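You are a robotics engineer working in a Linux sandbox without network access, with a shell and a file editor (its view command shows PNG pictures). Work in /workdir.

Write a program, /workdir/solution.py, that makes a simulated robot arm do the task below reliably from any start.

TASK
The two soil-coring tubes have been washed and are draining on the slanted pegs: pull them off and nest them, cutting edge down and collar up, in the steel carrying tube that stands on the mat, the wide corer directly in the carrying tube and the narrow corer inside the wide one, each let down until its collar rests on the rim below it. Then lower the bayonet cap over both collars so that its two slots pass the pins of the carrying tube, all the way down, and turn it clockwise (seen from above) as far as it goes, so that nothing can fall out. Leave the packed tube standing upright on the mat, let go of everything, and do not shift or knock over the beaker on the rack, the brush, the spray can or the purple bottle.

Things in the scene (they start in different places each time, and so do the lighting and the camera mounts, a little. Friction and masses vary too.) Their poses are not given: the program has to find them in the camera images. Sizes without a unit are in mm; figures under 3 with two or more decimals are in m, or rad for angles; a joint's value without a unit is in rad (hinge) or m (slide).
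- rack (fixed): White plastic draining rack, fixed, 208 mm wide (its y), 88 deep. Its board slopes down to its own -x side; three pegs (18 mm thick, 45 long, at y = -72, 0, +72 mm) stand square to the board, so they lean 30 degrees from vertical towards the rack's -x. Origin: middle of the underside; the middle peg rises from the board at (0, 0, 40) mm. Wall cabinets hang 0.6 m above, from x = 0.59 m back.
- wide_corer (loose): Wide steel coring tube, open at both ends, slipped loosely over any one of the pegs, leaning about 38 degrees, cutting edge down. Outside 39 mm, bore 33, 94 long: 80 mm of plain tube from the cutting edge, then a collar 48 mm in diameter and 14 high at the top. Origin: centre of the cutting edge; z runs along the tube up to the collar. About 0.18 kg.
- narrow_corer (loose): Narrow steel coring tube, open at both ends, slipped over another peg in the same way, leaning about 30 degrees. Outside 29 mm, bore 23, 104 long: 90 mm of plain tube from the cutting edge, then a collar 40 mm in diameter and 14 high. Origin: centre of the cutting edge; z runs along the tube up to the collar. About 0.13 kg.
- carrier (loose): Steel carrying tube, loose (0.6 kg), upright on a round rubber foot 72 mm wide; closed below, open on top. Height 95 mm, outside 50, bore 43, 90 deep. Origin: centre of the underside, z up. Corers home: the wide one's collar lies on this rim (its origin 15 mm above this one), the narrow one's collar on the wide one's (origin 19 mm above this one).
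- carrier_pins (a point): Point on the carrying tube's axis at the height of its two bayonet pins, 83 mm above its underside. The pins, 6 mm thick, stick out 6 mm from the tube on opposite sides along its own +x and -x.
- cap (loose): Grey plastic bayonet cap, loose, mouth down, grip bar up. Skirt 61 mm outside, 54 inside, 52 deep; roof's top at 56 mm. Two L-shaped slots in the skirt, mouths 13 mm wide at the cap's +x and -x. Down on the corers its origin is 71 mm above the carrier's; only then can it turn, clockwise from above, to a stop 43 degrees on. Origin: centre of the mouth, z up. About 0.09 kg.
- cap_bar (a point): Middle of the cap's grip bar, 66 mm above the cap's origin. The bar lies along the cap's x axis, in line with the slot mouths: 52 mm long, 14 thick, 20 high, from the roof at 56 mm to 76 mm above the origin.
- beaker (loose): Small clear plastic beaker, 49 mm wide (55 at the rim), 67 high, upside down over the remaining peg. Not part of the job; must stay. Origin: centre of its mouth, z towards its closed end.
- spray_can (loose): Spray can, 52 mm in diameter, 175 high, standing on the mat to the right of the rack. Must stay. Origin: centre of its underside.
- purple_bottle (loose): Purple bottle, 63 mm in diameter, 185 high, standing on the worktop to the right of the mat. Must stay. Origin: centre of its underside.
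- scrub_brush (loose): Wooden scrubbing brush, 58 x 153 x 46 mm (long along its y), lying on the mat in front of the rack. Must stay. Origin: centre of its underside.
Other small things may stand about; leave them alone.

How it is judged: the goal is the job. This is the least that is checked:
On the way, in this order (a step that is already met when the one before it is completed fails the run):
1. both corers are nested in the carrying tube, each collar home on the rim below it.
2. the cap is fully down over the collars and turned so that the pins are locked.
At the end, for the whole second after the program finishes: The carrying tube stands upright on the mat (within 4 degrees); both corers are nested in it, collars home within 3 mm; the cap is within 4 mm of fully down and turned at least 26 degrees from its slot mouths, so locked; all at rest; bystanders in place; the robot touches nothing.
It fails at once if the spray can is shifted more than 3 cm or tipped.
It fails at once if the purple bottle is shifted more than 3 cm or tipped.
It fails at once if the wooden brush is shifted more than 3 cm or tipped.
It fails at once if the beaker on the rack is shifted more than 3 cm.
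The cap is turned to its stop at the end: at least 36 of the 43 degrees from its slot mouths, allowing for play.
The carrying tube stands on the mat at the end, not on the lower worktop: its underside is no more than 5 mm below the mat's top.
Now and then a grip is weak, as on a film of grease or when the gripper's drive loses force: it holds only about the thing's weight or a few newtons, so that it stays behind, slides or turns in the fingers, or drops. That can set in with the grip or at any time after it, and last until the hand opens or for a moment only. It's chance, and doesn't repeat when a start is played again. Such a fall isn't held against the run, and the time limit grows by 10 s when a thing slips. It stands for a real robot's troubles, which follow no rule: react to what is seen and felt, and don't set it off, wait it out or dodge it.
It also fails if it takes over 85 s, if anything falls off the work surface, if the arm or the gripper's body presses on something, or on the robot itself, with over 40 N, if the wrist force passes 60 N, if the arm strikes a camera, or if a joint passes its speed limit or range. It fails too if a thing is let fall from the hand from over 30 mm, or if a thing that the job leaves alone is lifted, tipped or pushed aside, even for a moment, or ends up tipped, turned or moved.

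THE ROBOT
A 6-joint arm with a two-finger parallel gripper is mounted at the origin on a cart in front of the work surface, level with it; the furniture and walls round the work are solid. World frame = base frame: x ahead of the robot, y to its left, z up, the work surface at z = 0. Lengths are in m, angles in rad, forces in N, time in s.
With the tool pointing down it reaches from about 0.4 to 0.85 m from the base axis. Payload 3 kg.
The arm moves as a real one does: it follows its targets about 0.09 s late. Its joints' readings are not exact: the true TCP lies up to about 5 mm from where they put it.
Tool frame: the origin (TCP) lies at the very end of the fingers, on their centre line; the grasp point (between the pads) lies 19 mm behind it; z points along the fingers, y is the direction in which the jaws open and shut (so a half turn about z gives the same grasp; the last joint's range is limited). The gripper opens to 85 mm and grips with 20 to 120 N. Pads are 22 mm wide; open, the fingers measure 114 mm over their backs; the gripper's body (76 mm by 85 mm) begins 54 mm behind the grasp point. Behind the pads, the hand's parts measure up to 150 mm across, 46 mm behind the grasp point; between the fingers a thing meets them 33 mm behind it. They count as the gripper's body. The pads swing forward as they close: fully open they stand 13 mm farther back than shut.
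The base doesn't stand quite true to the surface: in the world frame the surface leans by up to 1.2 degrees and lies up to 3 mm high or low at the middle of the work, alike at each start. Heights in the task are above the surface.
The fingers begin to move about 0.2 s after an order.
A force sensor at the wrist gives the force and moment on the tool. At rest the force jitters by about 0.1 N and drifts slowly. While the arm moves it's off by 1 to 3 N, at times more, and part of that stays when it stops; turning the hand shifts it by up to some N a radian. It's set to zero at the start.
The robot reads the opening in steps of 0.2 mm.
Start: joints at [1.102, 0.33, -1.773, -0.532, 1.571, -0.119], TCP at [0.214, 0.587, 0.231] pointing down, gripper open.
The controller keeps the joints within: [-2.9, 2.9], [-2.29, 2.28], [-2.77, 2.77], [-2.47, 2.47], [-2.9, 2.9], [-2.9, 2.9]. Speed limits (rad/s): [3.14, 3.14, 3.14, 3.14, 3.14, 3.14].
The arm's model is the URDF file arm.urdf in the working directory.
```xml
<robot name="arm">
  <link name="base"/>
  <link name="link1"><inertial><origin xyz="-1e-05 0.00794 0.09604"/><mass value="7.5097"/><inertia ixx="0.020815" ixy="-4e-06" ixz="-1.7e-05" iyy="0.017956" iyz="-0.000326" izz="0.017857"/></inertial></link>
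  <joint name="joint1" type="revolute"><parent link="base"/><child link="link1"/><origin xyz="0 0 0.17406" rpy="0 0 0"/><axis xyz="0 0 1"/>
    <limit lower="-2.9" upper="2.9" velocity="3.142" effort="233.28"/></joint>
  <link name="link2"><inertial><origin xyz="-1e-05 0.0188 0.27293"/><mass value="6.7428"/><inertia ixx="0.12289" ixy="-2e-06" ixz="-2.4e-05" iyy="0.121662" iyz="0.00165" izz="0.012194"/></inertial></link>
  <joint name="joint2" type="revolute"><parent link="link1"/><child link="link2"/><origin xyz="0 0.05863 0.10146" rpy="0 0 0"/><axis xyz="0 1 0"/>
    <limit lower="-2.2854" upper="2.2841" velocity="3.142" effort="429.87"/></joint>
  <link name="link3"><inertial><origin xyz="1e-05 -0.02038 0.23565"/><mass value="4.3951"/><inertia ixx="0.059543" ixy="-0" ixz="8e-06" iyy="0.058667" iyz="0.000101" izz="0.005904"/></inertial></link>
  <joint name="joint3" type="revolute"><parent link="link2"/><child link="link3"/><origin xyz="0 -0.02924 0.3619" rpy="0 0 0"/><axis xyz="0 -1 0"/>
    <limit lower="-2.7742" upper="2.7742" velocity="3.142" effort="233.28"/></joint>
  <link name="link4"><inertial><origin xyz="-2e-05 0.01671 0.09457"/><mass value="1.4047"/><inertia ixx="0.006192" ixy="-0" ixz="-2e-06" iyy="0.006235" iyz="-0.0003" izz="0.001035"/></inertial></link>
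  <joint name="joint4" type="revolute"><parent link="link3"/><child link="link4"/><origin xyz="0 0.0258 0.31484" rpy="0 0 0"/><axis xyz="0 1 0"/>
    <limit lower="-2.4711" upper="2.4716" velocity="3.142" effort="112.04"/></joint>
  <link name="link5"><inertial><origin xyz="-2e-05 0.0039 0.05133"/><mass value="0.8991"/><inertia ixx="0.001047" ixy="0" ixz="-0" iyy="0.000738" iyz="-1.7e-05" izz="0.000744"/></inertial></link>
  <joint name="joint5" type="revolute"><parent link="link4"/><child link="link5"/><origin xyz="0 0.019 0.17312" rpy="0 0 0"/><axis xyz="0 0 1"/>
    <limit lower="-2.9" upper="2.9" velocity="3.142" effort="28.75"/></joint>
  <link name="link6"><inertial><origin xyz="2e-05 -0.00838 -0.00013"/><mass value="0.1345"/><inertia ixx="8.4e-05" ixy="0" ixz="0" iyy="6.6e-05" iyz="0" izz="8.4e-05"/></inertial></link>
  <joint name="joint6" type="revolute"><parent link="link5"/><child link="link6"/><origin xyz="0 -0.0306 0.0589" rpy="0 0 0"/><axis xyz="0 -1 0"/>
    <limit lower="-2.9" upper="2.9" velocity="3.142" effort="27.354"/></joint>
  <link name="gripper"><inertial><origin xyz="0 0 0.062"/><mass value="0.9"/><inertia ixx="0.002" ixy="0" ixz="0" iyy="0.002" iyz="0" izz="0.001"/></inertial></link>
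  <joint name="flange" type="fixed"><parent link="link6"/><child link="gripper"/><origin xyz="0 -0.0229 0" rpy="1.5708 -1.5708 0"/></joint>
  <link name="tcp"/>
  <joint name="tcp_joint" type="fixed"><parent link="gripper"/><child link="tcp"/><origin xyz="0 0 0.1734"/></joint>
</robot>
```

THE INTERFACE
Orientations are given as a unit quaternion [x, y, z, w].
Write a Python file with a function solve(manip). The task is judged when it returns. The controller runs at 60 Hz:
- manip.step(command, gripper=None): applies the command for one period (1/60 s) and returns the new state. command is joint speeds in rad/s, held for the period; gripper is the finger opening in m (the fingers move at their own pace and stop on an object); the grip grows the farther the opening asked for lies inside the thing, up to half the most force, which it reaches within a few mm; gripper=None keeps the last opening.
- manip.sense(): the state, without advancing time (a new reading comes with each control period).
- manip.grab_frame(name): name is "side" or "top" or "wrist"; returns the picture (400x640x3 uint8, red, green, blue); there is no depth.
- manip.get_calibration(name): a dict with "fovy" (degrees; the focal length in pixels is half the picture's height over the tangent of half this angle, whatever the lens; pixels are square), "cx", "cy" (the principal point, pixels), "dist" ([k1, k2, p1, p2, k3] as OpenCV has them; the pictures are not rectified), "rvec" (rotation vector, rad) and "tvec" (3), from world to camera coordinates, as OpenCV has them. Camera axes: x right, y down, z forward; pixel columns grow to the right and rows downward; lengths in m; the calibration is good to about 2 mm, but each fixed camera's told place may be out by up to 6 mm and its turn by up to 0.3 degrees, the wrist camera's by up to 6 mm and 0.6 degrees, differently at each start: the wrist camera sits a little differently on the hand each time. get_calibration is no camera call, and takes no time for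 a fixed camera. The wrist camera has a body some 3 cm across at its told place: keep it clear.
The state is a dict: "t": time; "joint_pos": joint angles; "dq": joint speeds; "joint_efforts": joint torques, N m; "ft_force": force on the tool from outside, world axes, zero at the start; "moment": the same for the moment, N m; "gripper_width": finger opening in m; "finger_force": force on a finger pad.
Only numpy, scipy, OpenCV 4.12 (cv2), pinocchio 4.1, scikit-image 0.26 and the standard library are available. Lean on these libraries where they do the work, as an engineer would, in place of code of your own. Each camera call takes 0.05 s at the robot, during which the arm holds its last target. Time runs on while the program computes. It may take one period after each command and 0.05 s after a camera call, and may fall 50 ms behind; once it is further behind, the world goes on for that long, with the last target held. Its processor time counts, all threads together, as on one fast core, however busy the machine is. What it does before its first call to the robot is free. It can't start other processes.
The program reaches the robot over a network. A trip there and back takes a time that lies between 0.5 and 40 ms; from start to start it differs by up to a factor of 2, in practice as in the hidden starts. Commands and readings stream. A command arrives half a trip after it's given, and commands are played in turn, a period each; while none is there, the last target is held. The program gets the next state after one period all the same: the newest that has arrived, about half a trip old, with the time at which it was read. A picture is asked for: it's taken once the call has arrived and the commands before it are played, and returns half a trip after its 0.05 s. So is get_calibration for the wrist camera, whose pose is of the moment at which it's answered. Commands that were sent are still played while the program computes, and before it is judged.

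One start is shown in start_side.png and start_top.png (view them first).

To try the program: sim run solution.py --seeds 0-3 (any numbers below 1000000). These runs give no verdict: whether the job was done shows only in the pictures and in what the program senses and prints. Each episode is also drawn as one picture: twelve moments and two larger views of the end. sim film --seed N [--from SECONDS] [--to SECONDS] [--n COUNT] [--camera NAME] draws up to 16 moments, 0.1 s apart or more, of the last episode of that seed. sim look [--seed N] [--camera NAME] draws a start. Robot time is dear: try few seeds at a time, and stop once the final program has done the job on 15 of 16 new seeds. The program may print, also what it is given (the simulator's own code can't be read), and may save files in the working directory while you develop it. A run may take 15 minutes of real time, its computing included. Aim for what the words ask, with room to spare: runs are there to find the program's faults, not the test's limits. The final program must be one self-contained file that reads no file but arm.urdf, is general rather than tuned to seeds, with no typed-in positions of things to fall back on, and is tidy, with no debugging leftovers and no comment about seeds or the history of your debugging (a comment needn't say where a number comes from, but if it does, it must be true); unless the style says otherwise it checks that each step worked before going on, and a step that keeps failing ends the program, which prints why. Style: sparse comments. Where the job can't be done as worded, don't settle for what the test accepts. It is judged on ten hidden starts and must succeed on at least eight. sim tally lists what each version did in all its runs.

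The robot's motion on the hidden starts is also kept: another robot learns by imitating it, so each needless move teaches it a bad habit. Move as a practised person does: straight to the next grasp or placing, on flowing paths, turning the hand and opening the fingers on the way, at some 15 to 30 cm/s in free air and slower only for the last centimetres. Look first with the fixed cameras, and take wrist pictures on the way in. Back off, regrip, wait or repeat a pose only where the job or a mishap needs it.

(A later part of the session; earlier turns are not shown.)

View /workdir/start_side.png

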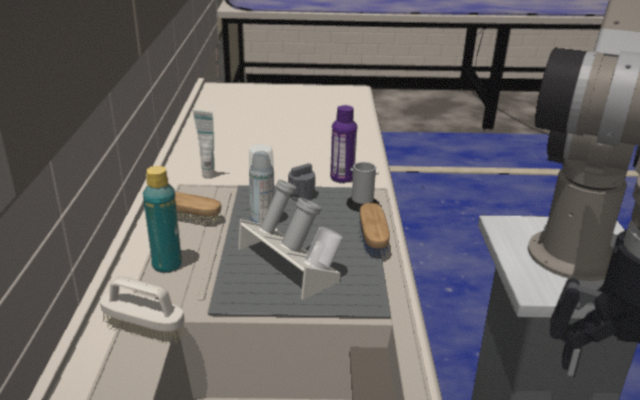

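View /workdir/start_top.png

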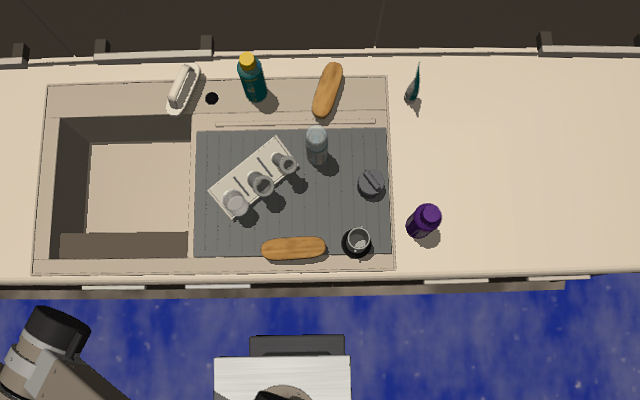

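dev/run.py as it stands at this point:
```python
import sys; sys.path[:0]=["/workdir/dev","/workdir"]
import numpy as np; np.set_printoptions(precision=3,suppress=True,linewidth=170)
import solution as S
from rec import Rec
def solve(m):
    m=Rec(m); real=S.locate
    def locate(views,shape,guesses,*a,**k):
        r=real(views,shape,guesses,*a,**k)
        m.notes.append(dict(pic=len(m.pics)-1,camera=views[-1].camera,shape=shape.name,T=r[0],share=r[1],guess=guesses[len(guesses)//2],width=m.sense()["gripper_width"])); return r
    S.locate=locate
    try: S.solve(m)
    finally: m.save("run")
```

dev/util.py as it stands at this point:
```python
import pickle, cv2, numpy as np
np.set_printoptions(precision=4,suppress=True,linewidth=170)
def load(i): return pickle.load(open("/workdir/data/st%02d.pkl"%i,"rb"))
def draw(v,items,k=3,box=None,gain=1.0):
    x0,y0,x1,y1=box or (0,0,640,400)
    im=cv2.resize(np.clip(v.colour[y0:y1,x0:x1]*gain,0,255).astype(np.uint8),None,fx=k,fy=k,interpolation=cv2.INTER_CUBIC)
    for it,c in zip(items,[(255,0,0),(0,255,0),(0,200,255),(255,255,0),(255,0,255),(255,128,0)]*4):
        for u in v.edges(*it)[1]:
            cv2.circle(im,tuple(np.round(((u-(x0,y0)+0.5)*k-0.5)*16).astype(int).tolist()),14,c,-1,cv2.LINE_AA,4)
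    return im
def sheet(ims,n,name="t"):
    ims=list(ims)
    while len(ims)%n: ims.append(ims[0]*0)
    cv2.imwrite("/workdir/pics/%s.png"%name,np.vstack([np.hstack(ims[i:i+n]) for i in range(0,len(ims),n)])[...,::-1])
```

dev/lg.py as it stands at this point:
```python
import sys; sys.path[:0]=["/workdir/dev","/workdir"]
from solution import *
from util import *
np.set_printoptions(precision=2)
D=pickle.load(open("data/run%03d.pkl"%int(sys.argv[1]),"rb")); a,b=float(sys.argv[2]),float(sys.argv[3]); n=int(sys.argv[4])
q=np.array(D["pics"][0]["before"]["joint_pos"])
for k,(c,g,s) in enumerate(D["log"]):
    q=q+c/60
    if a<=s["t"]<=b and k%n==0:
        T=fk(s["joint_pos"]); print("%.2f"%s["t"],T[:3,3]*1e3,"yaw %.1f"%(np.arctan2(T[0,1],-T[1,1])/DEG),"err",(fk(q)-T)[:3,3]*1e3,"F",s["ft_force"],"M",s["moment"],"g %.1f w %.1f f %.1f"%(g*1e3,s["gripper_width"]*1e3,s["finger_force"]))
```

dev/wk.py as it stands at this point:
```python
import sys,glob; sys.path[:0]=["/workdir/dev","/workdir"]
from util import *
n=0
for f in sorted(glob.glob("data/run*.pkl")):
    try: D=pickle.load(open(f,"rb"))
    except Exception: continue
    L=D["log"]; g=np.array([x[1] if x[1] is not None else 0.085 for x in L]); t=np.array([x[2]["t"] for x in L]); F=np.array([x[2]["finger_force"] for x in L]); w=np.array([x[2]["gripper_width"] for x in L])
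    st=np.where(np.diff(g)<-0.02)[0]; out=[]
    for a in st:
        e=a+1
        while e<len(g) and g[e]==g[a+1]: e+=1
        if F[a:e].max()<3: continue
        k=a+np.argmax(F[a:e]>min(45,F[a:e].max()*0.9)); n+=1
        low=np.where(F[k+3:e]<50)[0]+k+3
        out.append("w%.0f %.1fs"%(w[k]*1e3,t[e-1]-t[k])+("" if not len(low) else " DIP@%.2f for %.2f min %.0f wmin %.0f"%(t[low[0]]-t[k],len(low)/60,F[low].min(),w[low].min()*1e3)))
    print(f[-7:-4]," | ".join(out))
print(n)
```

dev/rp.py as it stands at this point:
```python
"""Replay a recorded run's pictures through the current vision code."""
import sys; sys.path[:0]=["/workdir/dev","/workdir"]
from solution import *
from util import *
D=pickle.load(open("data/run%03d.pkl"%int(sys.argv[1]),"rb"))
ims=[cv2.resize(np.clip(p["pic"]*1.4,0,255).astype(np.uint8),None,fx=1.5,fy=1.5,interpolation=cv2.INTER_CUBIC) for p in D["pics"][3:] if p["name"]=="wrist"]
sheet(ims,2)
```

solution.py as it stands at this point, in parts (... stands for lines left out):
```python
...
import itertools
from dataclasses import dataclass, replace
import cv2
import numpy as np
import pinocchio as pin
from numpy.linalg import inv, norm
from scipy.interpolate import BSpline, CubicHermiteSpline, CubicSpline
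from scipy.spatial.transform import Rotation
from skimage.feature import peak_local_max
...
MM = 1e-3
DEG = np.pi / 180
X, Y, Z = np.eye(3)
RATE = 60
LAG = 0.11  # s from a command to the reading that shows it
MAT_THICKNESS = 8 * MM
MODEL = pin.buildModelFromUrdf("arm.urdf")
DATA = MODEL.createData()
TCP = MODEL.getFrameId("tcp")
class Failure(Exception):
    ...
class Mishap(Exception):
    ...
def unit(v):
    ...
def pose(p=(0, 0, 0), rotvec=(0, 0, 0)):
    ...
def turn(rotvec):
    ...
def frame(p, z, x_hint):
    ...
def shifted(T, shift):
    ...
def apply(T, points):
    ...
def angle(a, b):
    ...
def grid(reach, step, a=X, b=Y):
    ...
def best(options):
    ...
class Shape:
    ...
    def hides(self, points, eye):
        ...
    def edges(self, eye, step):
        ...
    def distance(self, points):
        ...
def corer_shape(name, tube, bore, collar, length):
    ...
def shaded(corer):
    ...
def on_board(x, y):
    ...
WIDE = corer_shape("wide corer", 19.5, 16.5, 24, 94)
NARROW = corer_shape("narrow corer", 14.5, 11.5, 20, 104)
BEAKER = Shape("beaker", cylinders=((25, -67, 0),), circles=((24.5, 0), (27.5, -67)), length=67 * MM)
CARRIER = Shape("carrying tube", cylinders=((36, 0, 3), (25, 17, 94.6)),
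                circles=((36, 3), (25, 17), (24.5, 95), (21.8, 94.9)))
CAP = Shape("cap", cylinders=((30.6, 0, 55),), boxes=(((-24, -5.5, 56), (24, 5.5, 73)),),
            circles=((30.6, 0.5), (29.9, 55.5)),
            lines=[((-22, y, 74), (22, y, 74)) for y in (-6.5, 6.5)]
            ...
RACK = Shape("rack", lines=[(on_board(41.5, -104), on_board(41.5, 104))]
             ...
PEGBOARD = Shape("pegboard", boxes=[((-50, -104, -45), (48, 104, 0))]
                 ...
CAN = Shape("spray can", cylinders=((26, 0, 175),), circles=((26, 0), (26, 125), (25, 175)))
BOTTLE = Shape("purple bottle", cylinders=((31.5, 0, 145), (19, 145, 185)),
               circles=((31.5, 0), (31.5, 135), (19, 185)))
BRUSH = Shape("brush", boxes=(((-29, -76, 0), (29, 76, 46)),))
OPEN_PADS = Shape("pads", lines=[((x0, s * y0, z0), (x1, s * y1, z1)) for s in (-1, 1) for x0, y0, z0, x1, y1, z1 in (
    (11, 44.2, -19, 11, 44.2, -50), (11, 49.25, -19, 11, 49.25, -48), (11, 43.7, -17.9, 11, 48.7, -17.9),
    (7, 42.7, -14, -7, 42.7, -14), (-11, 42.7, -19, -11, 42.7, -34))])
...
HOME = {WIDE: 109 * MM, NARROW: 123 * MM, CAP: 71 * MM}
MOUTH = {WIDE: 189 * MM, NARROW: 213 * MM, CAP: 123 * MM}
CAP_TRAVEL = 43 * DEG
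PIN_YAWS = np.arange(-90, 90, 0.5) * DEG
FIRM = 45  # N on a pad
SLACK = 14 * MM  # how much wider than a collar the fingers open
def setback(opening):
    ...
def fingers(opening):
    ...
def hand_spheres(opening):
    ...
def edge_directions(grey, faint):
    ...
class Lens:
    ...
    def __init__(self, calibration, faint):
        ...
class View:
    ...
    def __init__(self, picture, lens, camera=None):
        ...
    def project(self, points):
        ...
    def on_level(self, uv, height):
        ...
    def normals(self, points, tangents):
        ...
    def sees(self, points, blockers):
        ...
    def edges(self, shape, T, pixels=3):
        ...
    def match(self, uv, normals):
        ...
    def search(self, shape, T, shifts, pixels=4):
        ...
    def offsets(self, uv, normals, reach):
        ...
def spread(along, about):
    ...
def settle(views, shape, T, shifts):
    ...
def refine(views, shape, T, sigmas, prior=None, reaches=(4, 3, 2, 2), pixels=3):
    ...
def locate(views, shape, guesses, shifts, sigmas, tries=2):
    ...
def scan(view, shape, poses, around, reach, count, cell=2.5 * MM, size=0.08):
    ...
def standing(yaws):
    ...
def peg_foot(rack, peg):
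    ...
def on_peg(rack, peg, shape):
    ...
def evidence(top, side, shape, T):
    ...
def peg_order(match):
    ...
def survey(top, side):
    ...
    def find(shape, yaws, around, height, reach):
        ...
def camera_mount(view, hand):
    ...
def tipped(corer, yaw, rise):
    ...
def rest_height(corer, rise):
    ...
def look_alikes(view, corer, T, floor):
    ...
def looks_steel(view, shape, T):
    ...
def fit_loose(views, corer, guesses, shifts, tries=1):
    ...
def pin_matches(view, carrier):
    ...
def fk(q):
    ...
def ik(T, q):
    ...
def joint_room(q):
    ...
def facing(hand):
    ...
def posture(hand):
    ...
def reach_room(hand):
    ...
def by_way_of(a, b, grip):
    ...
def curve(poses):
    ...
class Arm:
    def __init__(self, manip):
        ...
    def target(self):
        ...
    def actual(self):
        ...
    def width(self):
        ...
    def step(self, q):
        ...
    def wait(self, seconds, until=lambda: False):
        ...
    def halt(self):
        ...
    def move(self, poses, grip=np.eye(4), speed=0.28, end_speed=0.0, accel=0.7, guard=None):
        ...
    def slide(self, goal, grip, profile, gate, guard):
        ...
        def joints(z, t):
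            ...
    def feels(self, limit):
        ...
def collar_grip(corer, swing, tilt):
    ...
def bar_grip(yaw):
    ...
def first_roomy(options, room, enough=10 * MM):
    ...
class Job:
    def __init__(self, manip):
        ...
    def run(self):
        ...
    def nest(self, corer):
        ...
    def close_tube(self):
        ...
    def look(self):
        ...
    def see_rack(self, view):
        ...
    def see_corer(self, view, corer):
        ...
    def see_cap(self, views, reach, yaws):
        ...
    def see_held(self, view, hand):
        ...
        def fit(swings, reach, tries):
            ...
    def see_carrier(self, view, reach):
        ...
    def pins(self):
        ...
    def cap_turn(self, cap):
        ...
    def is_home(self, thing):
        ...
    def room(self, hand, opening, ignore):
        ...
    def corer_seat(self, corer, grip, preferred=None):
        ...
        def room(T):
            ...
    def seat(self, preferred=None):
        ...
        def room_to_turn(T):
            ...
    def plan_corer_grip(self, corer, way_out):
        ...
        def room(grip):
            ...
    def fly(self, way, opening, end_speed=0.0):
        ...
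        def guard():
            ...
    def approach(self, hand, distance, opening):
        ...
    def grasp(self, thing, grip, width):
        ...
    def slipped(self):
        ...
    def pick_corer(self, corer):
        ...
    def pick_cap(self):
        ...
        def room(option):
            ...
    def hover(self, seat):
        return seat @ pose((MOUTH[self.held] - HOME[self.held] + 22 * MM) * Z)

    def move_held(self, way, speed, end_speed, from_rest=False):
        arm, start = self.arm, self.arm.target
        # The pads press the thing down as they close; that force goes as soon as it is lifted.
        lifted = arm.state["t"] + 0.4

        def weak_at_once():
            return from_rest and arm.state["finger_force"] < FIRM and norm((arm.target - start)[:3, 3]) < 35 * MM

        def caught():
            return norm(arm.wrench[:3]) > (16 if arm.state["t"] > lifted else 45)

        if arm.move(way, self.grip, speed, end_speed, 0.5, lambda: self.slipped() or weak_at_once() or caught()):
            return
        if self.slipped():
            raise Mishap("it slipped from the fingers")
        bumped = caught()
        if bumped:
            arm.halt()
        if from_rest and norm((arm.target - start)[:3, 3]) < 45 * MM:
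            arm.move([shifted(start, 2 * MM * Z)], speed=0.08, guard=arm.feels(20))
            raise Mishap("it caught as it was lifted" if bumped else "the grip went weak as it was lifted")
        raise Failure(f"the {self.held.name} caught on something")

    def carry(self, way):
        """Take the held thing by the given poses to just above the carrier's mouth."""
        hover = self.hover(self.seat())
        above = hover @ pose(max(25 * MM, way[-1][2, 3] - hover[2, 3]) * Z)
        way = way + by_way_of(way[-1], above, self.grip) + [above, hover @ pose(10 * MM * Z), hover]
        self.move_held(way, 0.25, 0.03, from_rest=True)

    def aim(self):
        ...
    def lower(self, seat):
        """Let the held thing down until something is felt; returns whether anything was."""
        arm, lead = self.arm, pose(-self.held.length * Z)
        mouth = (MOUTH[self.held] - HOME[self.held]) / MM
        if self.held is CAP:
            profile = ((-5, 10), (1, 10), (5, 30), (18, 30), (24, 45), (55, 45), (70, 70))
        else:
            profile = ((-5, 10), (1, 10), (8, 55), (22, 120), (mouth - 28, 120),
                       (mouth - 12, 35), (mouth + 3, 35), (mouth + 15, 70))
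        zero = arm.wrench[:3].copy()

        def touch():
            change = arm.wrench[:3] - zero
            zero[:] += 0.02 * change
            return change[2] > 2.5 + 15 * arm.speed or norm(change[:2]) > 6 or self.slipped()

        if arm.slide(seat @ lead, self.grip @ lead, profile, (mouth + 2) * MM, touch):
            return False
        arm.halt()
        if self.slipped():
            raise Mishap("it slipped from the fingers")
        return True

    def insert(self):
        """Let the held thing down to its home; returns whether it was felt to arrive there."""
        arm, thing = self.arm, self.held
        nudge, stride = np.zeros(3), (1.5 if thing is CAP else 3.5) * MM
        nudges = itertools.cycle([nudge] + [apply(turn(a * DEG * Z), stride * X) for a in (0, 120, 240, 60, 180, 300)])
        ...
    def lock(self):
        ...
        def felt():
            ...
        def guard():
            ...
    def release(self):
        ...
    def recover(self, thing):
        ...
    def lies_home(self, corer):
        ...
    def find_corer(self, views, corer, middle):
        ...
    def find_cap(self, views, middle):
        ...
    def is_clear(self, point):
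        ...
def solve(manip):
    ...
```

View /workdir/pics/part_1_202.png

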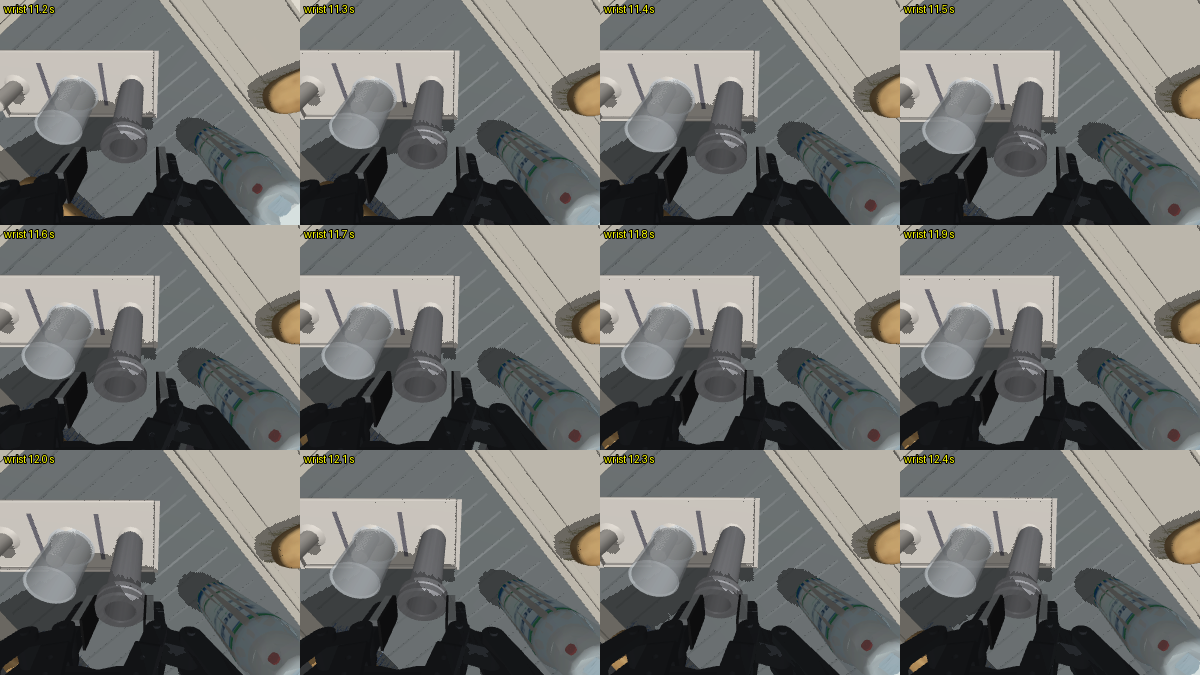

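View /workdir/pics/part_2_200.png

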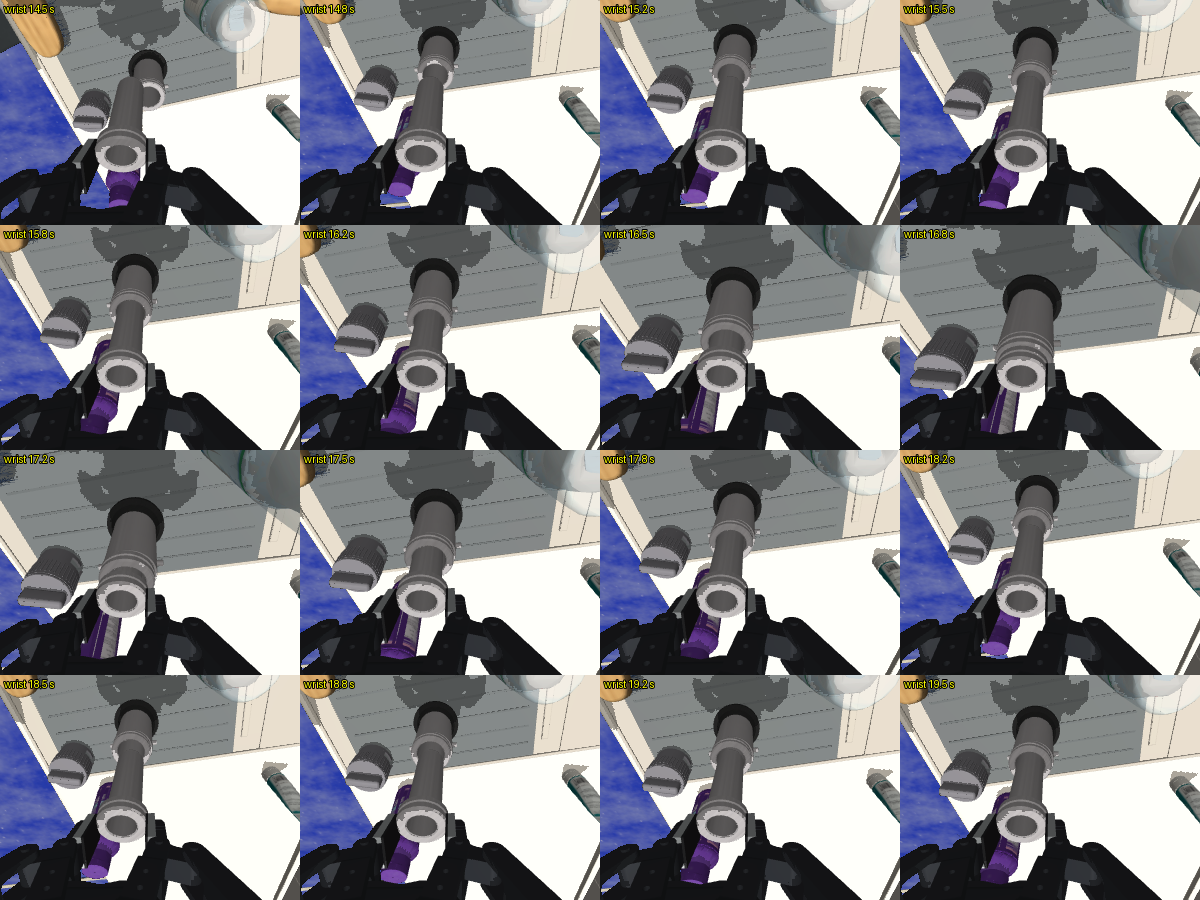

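```bash
cd /workdir && python - <<'E'
s=open("solution.py").read()
def rep(a,b):
    global s
    assert s.count(a)==1,(s.count(a),a)
    s=s.replace(a,b)
a=s.index("        def weak_at_once():"); b=s.index("    def carry(")
s=s[:a]+'''        def barely_lifted():
            return from_rest and norm((arm.actual - start)[:3, 3]) < 15 * MM

        def caught():
            return norm(arm.wrench[:3]) > (16 if arm.state["t"] > lifted else 45)

        def trouble():
            return self.slipped() or caught() or (arm.state["finger_force"] < FIRM and barely_lifted())

        if arm.move(way, self.grip, speed, end_speed, 0.5, trouble):
            return
        if self.slipped():
            raise Mishap("it slipped from the fingers")
        bumped = caught()
        arm.halt()
        if bumped and not (from_rest and norm((arm.actual - start)[:3, 3]) < 45 * MM):
            raise Failure(f"the {self.held.name} caught on something")
        self.set_back(start)
        raise Mishap("it caught as it was lifted" if bumped else "the grip went weak as it was lifted")

    def set_back(self, hand):
        """Lower the thing gently to where it was picked up, for as long as the fingers still hold it."""
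        arm = self.arm
        arm.wait(0.15)
        touch = arm.feels(6)
        arm.move([hand], speed=0.02, guard=lambda: touch() or arm.state["finger_force"] < 20)
        arm.halt()

'''+s[b:]
rep('''        zero = arm.wrench[:3].copy()

        def touch():''','''        zero, height = arm.wrench[:3].copy(), np.inf

        def touch():''')
rep('''        if arm.slide(seat @ lead, self.grip @ lead, profile, (mouth + 2) * MM, touch):
            return False
        arm.halt()
        if self.slipped():
            raise Mishap("it slipped from the fingers")
        return True
''','''        while not arm.slide(seat @ lead, self.grip @ lead, profile, (mouth + 2) * MM, touch):
            arm.halt()
            if self.slipped():
                raise Mishap("it slipped from the fingers")
            # The moving arm upsets the sensor, so a touch short of home counts only when it repeats.
            before, height = height, (inv(seat) @ arm.actual @ self.grip)[2, 3]
            if height < 3 * MM or before - height < 2 * MM:
                return True
            arm.wait(0.15)
            zero[:] = arm.wrench[:3]
        return False
''')
open("solution.py","w").write(s)
E
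cat > dev/weak.py <<'E'
"""Test harness: loosens the fingers for a moment right after the first grasp of each thing; spoils one aim."""
import sys,json,os; sys.path[:0]=["/workdir/dev","/workdir"]
import run as R, rec, solution as S, numpy as np
def solve(m):
    step=rec.Rec.step; st=dict(t=None,seen=set()); grasp=S.Job.grasp; aim=S.Job.aim; n=[0]
    def g(self,thing,*a):
        grasp(self,thing,*a)
        if thing not in st["seen"]: st["seen"].add(thing); st["t"]=m.sense()["t"]; st["w"]=a[1]; st["d"]={S.WIDE:0.05,S.NARROW:0.1,S.CAP:0.07}[thing]
    def hooked(s,c,gripper=None):
        if st["t"] and 0.03<s.m.sense()["t"]-st["t"]<0.03+st["d"]: gripper=st["w"]+0.001
        return step(s,c,gripper)
    def bad(self):
        T=aim(self)
        if self.held is S.NARROW and not n[0]: n[0]=1; return S.shifted(T,np.array([0.006,0,0]))
        return T
    rec.Rec.step=hooked; S.Job.grasp=g; S.Job.aim=bad
    R.solve(m)
E
sim run dev/weak.py --seeds 202,200
```

```text
seed 202: ran (37.98 s, 0.49 s of it while the program computed)
  peaks (forces smoothed over 0.04 s; joint_speed as a share of its limit): {'wrist_N': 43.71, 'joint_speed': 0.59}
  printed:
    wide corer: the grip went weak as it was lifted
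    narrow corer: the grip went weak as it was lifted
    narrow corer: it caught 89 mm short of home
    cap: the grip went weak as it was lifted
    done: the corers are nested and the cap is locked
    saved run 33
seed 200: stopped at 17.10 s: the force at the wrist passed 60 N (17.1 s, 0.7 s of it while the program computed)
  peaks (forces smoothed over 0.04 s; joint_speed as a share of its limit): {'wrist_N': 64.01, 'joint_speed': 0.38}
  printed:
    wide corer: the grip went weak as it was lifted
    wide corer: it has turned in the fingers
    saved run 32
seed 200 drawn, picture: /workdir/pics/film_86_200.png
seed 202 drawn, picture: /workdir/pics/film_86_202.png
2 run
```

```bash
cd /workdir && cat > dev/pk.py <<'E'
import sys; sys.path[:0]=["/workdir/dev","/workdir"]
from util import *
for r in sys.argv[1:]:
    L=pickle.load(open("data/run%03d.pkl"%int(r),"rb"))["log"]; F=np.array([np.linalg.norm(x[2]["ft_force"]) for x in L]); t=np.array([x[2]["t"] for x in L])
    from scipy.signal import find_peaks
    print(r,[(round(float(t[i]),2),int(F[i])) for i in find_peaks(np.r_[F,0],height=9,distance=20)[0]])
E
python dev/pk.py 32 33; python dev/lg.py 32 15.9 17.2 2 | cut -c1-150
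```

View /workdir/pics/film_86_200.png

```text
32 [(4.98, 27), (5.48, 45), (8.02, 20), (16.62, 25), (17.07, 80)]
33 [(4.62, 28), (5.17, 31), (7.78, 22), (15.32, 19), (15.86, 45), (18.42, 15), (21.55, 16), (21.98, 22), (28.27, 45), (30.4, 13)]
15.91 [466.61 108.01 159.59] yaw 38.2 err [  4.83   2.41 -13.7 ] F [-0.23 -0.24 -0.27] M [-0.07  0.1   0.  ] g 54.0 w 53.9 f 0.0
15.94 [468.16 108.58 155.99] yaw 38.2 err [  1.49   1.95 -14.07] F [-0.48  0.19  0.01] M [-0.07  0.09 -0.01] g 54.0 w 53.9 f 0.0
15.97 [469.79 109.07 152.78] yaw 38.1 err [ -1.73   1.63 -15.17] F [-0.83  0.2  -0.21] M [-0.07  0.09 -0.  ] g 54.0 w 53.9 f 0.0
16.01 [471.06 109.47 149.93] yaw 38.1 err [ -1.95   1.5  -14.36] F [ 0.8  -0.39  1.27] M [-0.07  0.03 -0.01] g 54.0 w 53.9 f 0.0
16.04 [470.96 109.79 146.45] yaw 38.1 err [ -1.63   1.43 -13.52] F [0.66 0.98 1.  ] M [-0.07  0.05 -0.  ] g 54.0 w 53.9 f 0.0
16.07 [470.17 110.09 142.59] yaw 38.2 err [ -0.01   1.39 -11.91] F [-0.69  0.31 -0.92] M [-0.08  0.13  0.  ] g 54.0 w 53.9 f 0.0
16.11 [469.88 110.39 139.32] yaw 38.2 err [  1.03   1.3  -10.49] F [-0.6  -0.13 -0.23] M [-0.09  0.12 -0.  ] g 54.0 w 53.9 f 0.0
16.14 [470.09 110.71 136.54] yaw 38.2 err [ 1.22  1.14 -9.27] F [ 0.21 -0.16 -0.11] M [-0.08  0.11  0.01] g 54.0 w 53.9 f 0.0
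16.18 [470.6  111.01 134.13] yaw 38.2 err [ 0.84  0.94 -8.16] F [-0.25  0.5  -0.  ] M [-0.08  0.1   0.01] g 54.0 w 53.9 f 0.0
16.21 [471.19 111.28 132.03] yaw 38.2 err [ 0.16  0.73 -7.19] F [ 0.14 -0.26 -0.09] M [-0.07  0.08  0.  ] g 54.0 w 53.9 f 0.0
16.24 [471.67 111.51 130.21] yaw 38.2 err [-0.71  0.51 -6.09] F [-0.12  0.3  -0.13] M [-0.06  0.08  0.  ] g 54.0 w 53.9 f 0.0
16.27 [471.96 111.47 128.59] yaw 38.1 err [-0.33  1.16 -4.1 ] F [0.03 0.13 0.23] M [-0.08  0.08 -0.  ] g 28.0 w 53.9 f 0.0
16.31 [472.01 111.44 127.19] yaw 38.1 err [-0.38  1.19 -2.7 ] F [ 0.13 -0.04 -0.63] M [-0.08  0.1  -0.  ] g 28.0 w 53.9 f 0.0
16.34 [472.03 111.52 126.22] yaw 38.1 err [-0.4   1.1  -1.73] F [-0.16 -0.28 -0.62] M [-0.08  0.09 -0.  ] g 28.0 w 53.9 f 0.0
16.38 [472.11 111.57 125.69] yaw 38.1 err [-0.48  1.05 -1.2 ] F [-0.13 -0.38 -0.3 ] M [-0.08  0.09  0.  ] g 28.0 w 53.9 f 0.0
16.41 [472.17 111.66 125.42] yaw 38.1 err [-0.54  0.97 -0.93] F [ 0.07 -0.13 -0.2 ] M [-0.08  0.09  0.  ] g 28.0 w 53.9 f 0.0
16.44 [472.2  111.77 125.29] yaw 38.2 err [-0.56  0.86 -0.81] F [ 0.01 -0.05 -0.23] M [-0.07  0.09  0.  ] g 28.0 w 53.9 f 0.0
16.48 [472.21 111.89 125.24] yaw 38.2 err [-0.57  0.74 -0.75] F [ 0.18 -0.1  -0.16] M [-0.07  0.09  0.01] g 28.0 w 53.9 f 0.0
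16.51 [472.21 112.01 125.21] yaw 38.2 err [-0.58  0.62 -0.73] F [ 0.16  0.04 -0.11] M [-0.07  0.09 -0.  ] g 28.0 w 53.4 f 0.0
16.54 [472.2  112.12 125.2 ] yaw 38.2 err [-0.57  0.51 -0.71] F [ 0.35  0.09 -0.17] M [-0.07  0.09 -0.01] g 28.0 w 49.2 f 0.0
16.57 [472.19 112.21 125.19] yaw 38.2 err [-0.56  0.41 -0.7 ] F [ 0.2   0.03 -0.07] M [-0.07  0.09  0.01] g 28.0 w 44.5 f 0.0
16.61 [472.18 112.3  125.17] yaw 38.2 err [-0.55  0.32 -0.68] F [-1.09  1.22  1.33] M [0.07 0.25 0.06] g 28.0 w 39.5 f 2.2
16.64 [472.46 112.32 125.56] yaw 38.2 err [-0.85  0.29 -1.01] F [-10.33  -3.74  18.42] M [-0.19  1.69  0.26] g 28.0 w 37.1 f 57.7
16.68 [472.55 112.38 125.69] yaw 38.2 err [-1.15  0.08 -0.66] F [-9.03 -2.56 14.59] M [-0.06  1.52  0.23] g 41.0 w 37.1 f 58.5
16.71 [472.55 112.41 125.7 ] yaw 38.2 err [-1.58 -0.26  0.3 ] F [-8.59 -2.84 14.64] M [-0.09  1.48  0.23] g 41.0 w 37.1 f 58.5
16.74 [472.55 112.41 125.7 ] yaw 38.2 err [-2.22 -0.72  1.75] F [-8.33 -2.71 14.72] M [-0.09  1.46  0.22] g 41.0 w 37.1 f 58.5
16.77 [472.55 112.41 125.7 ] yaw 38.2 err [-3.06 -1.33  3.69] F [-8.42 -2.62 14.66] M [-0.09  1.47  0.23] g 28.0 w 37.1 f 58.5
16.81 [472.29 112.41 125.78] yaw 38.2 err [-3.86 -2.09  6.04] F [-1.73  0.31  2.3 ] M [0.05 0.46 0.1 ] g 28.0 w 36.9 f 59.6
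16.84 [471.69 112.38 126.4 ] yaw 38.2 err [-4.54 -2.98  8.32] F [ 0.71  0.35 -1.25] M [-0.07  0.06  0.01] g 28.0 w 36.9 f 60.1
16.88 [470.64 112.34 127.41] yaw 38.2 err [-4.97 -4.02 10.7 ] F [ 0.84  0.58 -1.59] M [-0.04 -0.04 -0.01] g 28.0 w 36.9 f 60.1
16.91 [469.34 112.3  129.06] yaw 38.2 err [-5.37 -5.19 12.93] F [ 1.19  0.27 -1.53] M [-0.09 -0.18 -0.05] g 28.0 w 37.6 f 43.6
16.94 [467.99 112.26 131.46] yaw 38.2 err [-0.34 -1.71  1.97] F [ 0.31 -0.12 -0.64] M [-0.06  0.08  0.  ] g 28.0 w 40.5 f 0.0
16.98 [466.64 111.91 134.44] yaw 38.2 err [ 2.7   0.39 -5.39] F [-1.14 -0.49  0.48] M [-0.09  0.15 -0.  ] g 28.0 w 40.9 f 0.1
17.01 [466.22 111.86 135.86] yaw 38.3 err [ 3.12  0.43 -6.8 ] F [0.8  0.38 5.84] M [-0.08 -0.13 -0.02] g 28.0 w 40.4 f 0.4
17.04 [466.09 111.8  133.86] yaw 38.3 err [ 3.25  0.5  -4.8 ] F [-8.89 -5.63 23.48] M [-0.62  1.12  0.11] g 28.0 w 36.4 f 17.3
17.07 [467.6  111.52 133.43] yaw 38.3 err [ 1.75  0.77 -4.37] F [-32.02 -18.85  71.34] M [-1.97  4.71  0.4 ] g 28.0 w 33.6 f 68.5
```

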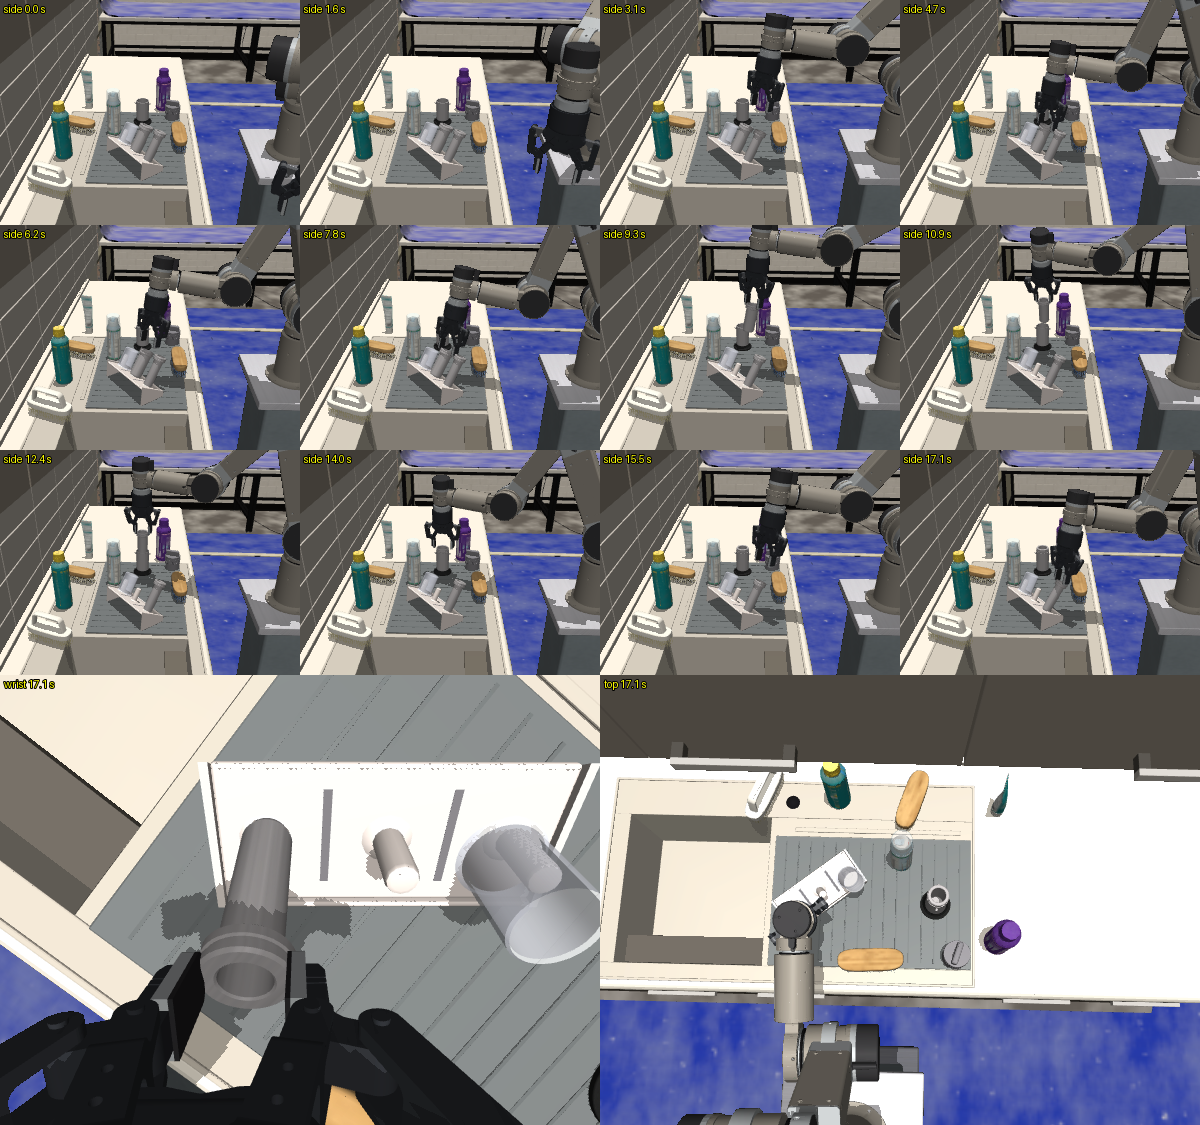

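```bash
cd /workdir && python - <<'E'
s=open("solution.py").read()
def rep(a,b):
    global s
    assert s.count(a)==1,(s.count(a),a)
    s=s.replace(a,b)
rep('''        arm.halt()
        if bumped and not (from_rest and norm((arm.actual - start)[:3, 3]) < 45 * MM):
            raise Failure(f"the {self.held.name} caught on something")
''','''        if bumped:
            arm.halt()
            if not from_rest or norm((arm.actual - start)[:3, 3]) > 45 * MM:
                raise Failure(f"the {self.held.name} caught on something")
''')
rep('''        arm.wait(0.15)
        touch = arm.feels(6)
        arm.move([hand], speed=0.02, guard=lambda: touch() or arm.state["finger_force"] < 20)
        arm.halt()
''','''        arm.wait(0.25)
        touch = arm.feels(6)
        if not arm.move([hand], speed=0.02, guard=lambda: touch() or arm.state["finger_force"] < 20):
            arm.halt()
''')
rep("norm((arm.actual - start)[:3, 3]) < 15 * MM","norm((arm.target - start)[:3, 3]) < 30 * MM")
open("solution.py","w").write(s)
E
python dev/wk.py | tail -11; sed -i 's/if self.held is S.NARROW and not n\[0\]/if False/' dev/weak.py; sim run dev/weak.py --seeds 200; python dev/pk.py 34
```

```text
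024 w45 4.8s | w37 1.5s | w37 5.8s | w12 5.0s
025 w45 0.5s | w45 4.8s | w37 4.6s DIP@1.87 for 0.10 min 11 wmin 38 | w12 0.6s DIP@0.25 for 0.35 min 4 wmin 13 | w12 5.2s
026 w45 10.7s | w37 10.6s
027 w45 4.2s | w37 4.9s | w12 4.0s
028 w46 4.8s | w37 11.2s
029 w45 4.4s | w37 4.8s | w12 2.5s | w12 1.1s
030 w46 0.6s DIP@0.27 for 0.30 min 22 wmin 45 | w45 4.6s | w37 7.3s | w12 7.7s
031 w45 4.8s | w37 4.6s | w12 0.6s DIP@0.28 for 0.37 min 28 wmin 13 | w12 5.2s
032 w46 0.0s | w45 5.4s DIP@0.95 for 0.02 min 25 wmin 46 | w37 0.0s
033 w45 0.0s | w45 4.6s | w37 0.0s | w37 6.5s | w12 0.0s | w12 5.0s
96
seed 200: ran (39.53 s, 0.71 s of it while the program computed)
  peaks (forces smoothed over 0.04 s; joint_speed as a share of its limit): {'wrist_N': 21.08, 'joint_speed': 0.59}
  printed:
    wide corer: the grip went weak as it was lifted
    narrow corer: the grip went weak as it was lifted
    narrow corer: it has turned in the fingers
    cap: the grip went weak as it was lifted
    done: the corers are nested and the cap is locked
    saved run 34
seed 200 drawn, picture: /workdir/pics/film_87_200.png
1 run
34 [(4.97, 27), (6.41, 27), (8.78, 19), (13.48, 10), (16.62, 21), (19.79, 14), (25.42, 9), (28.24, 13), (29.68, 21), (31.84, 12), (35.83, 9)]
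```

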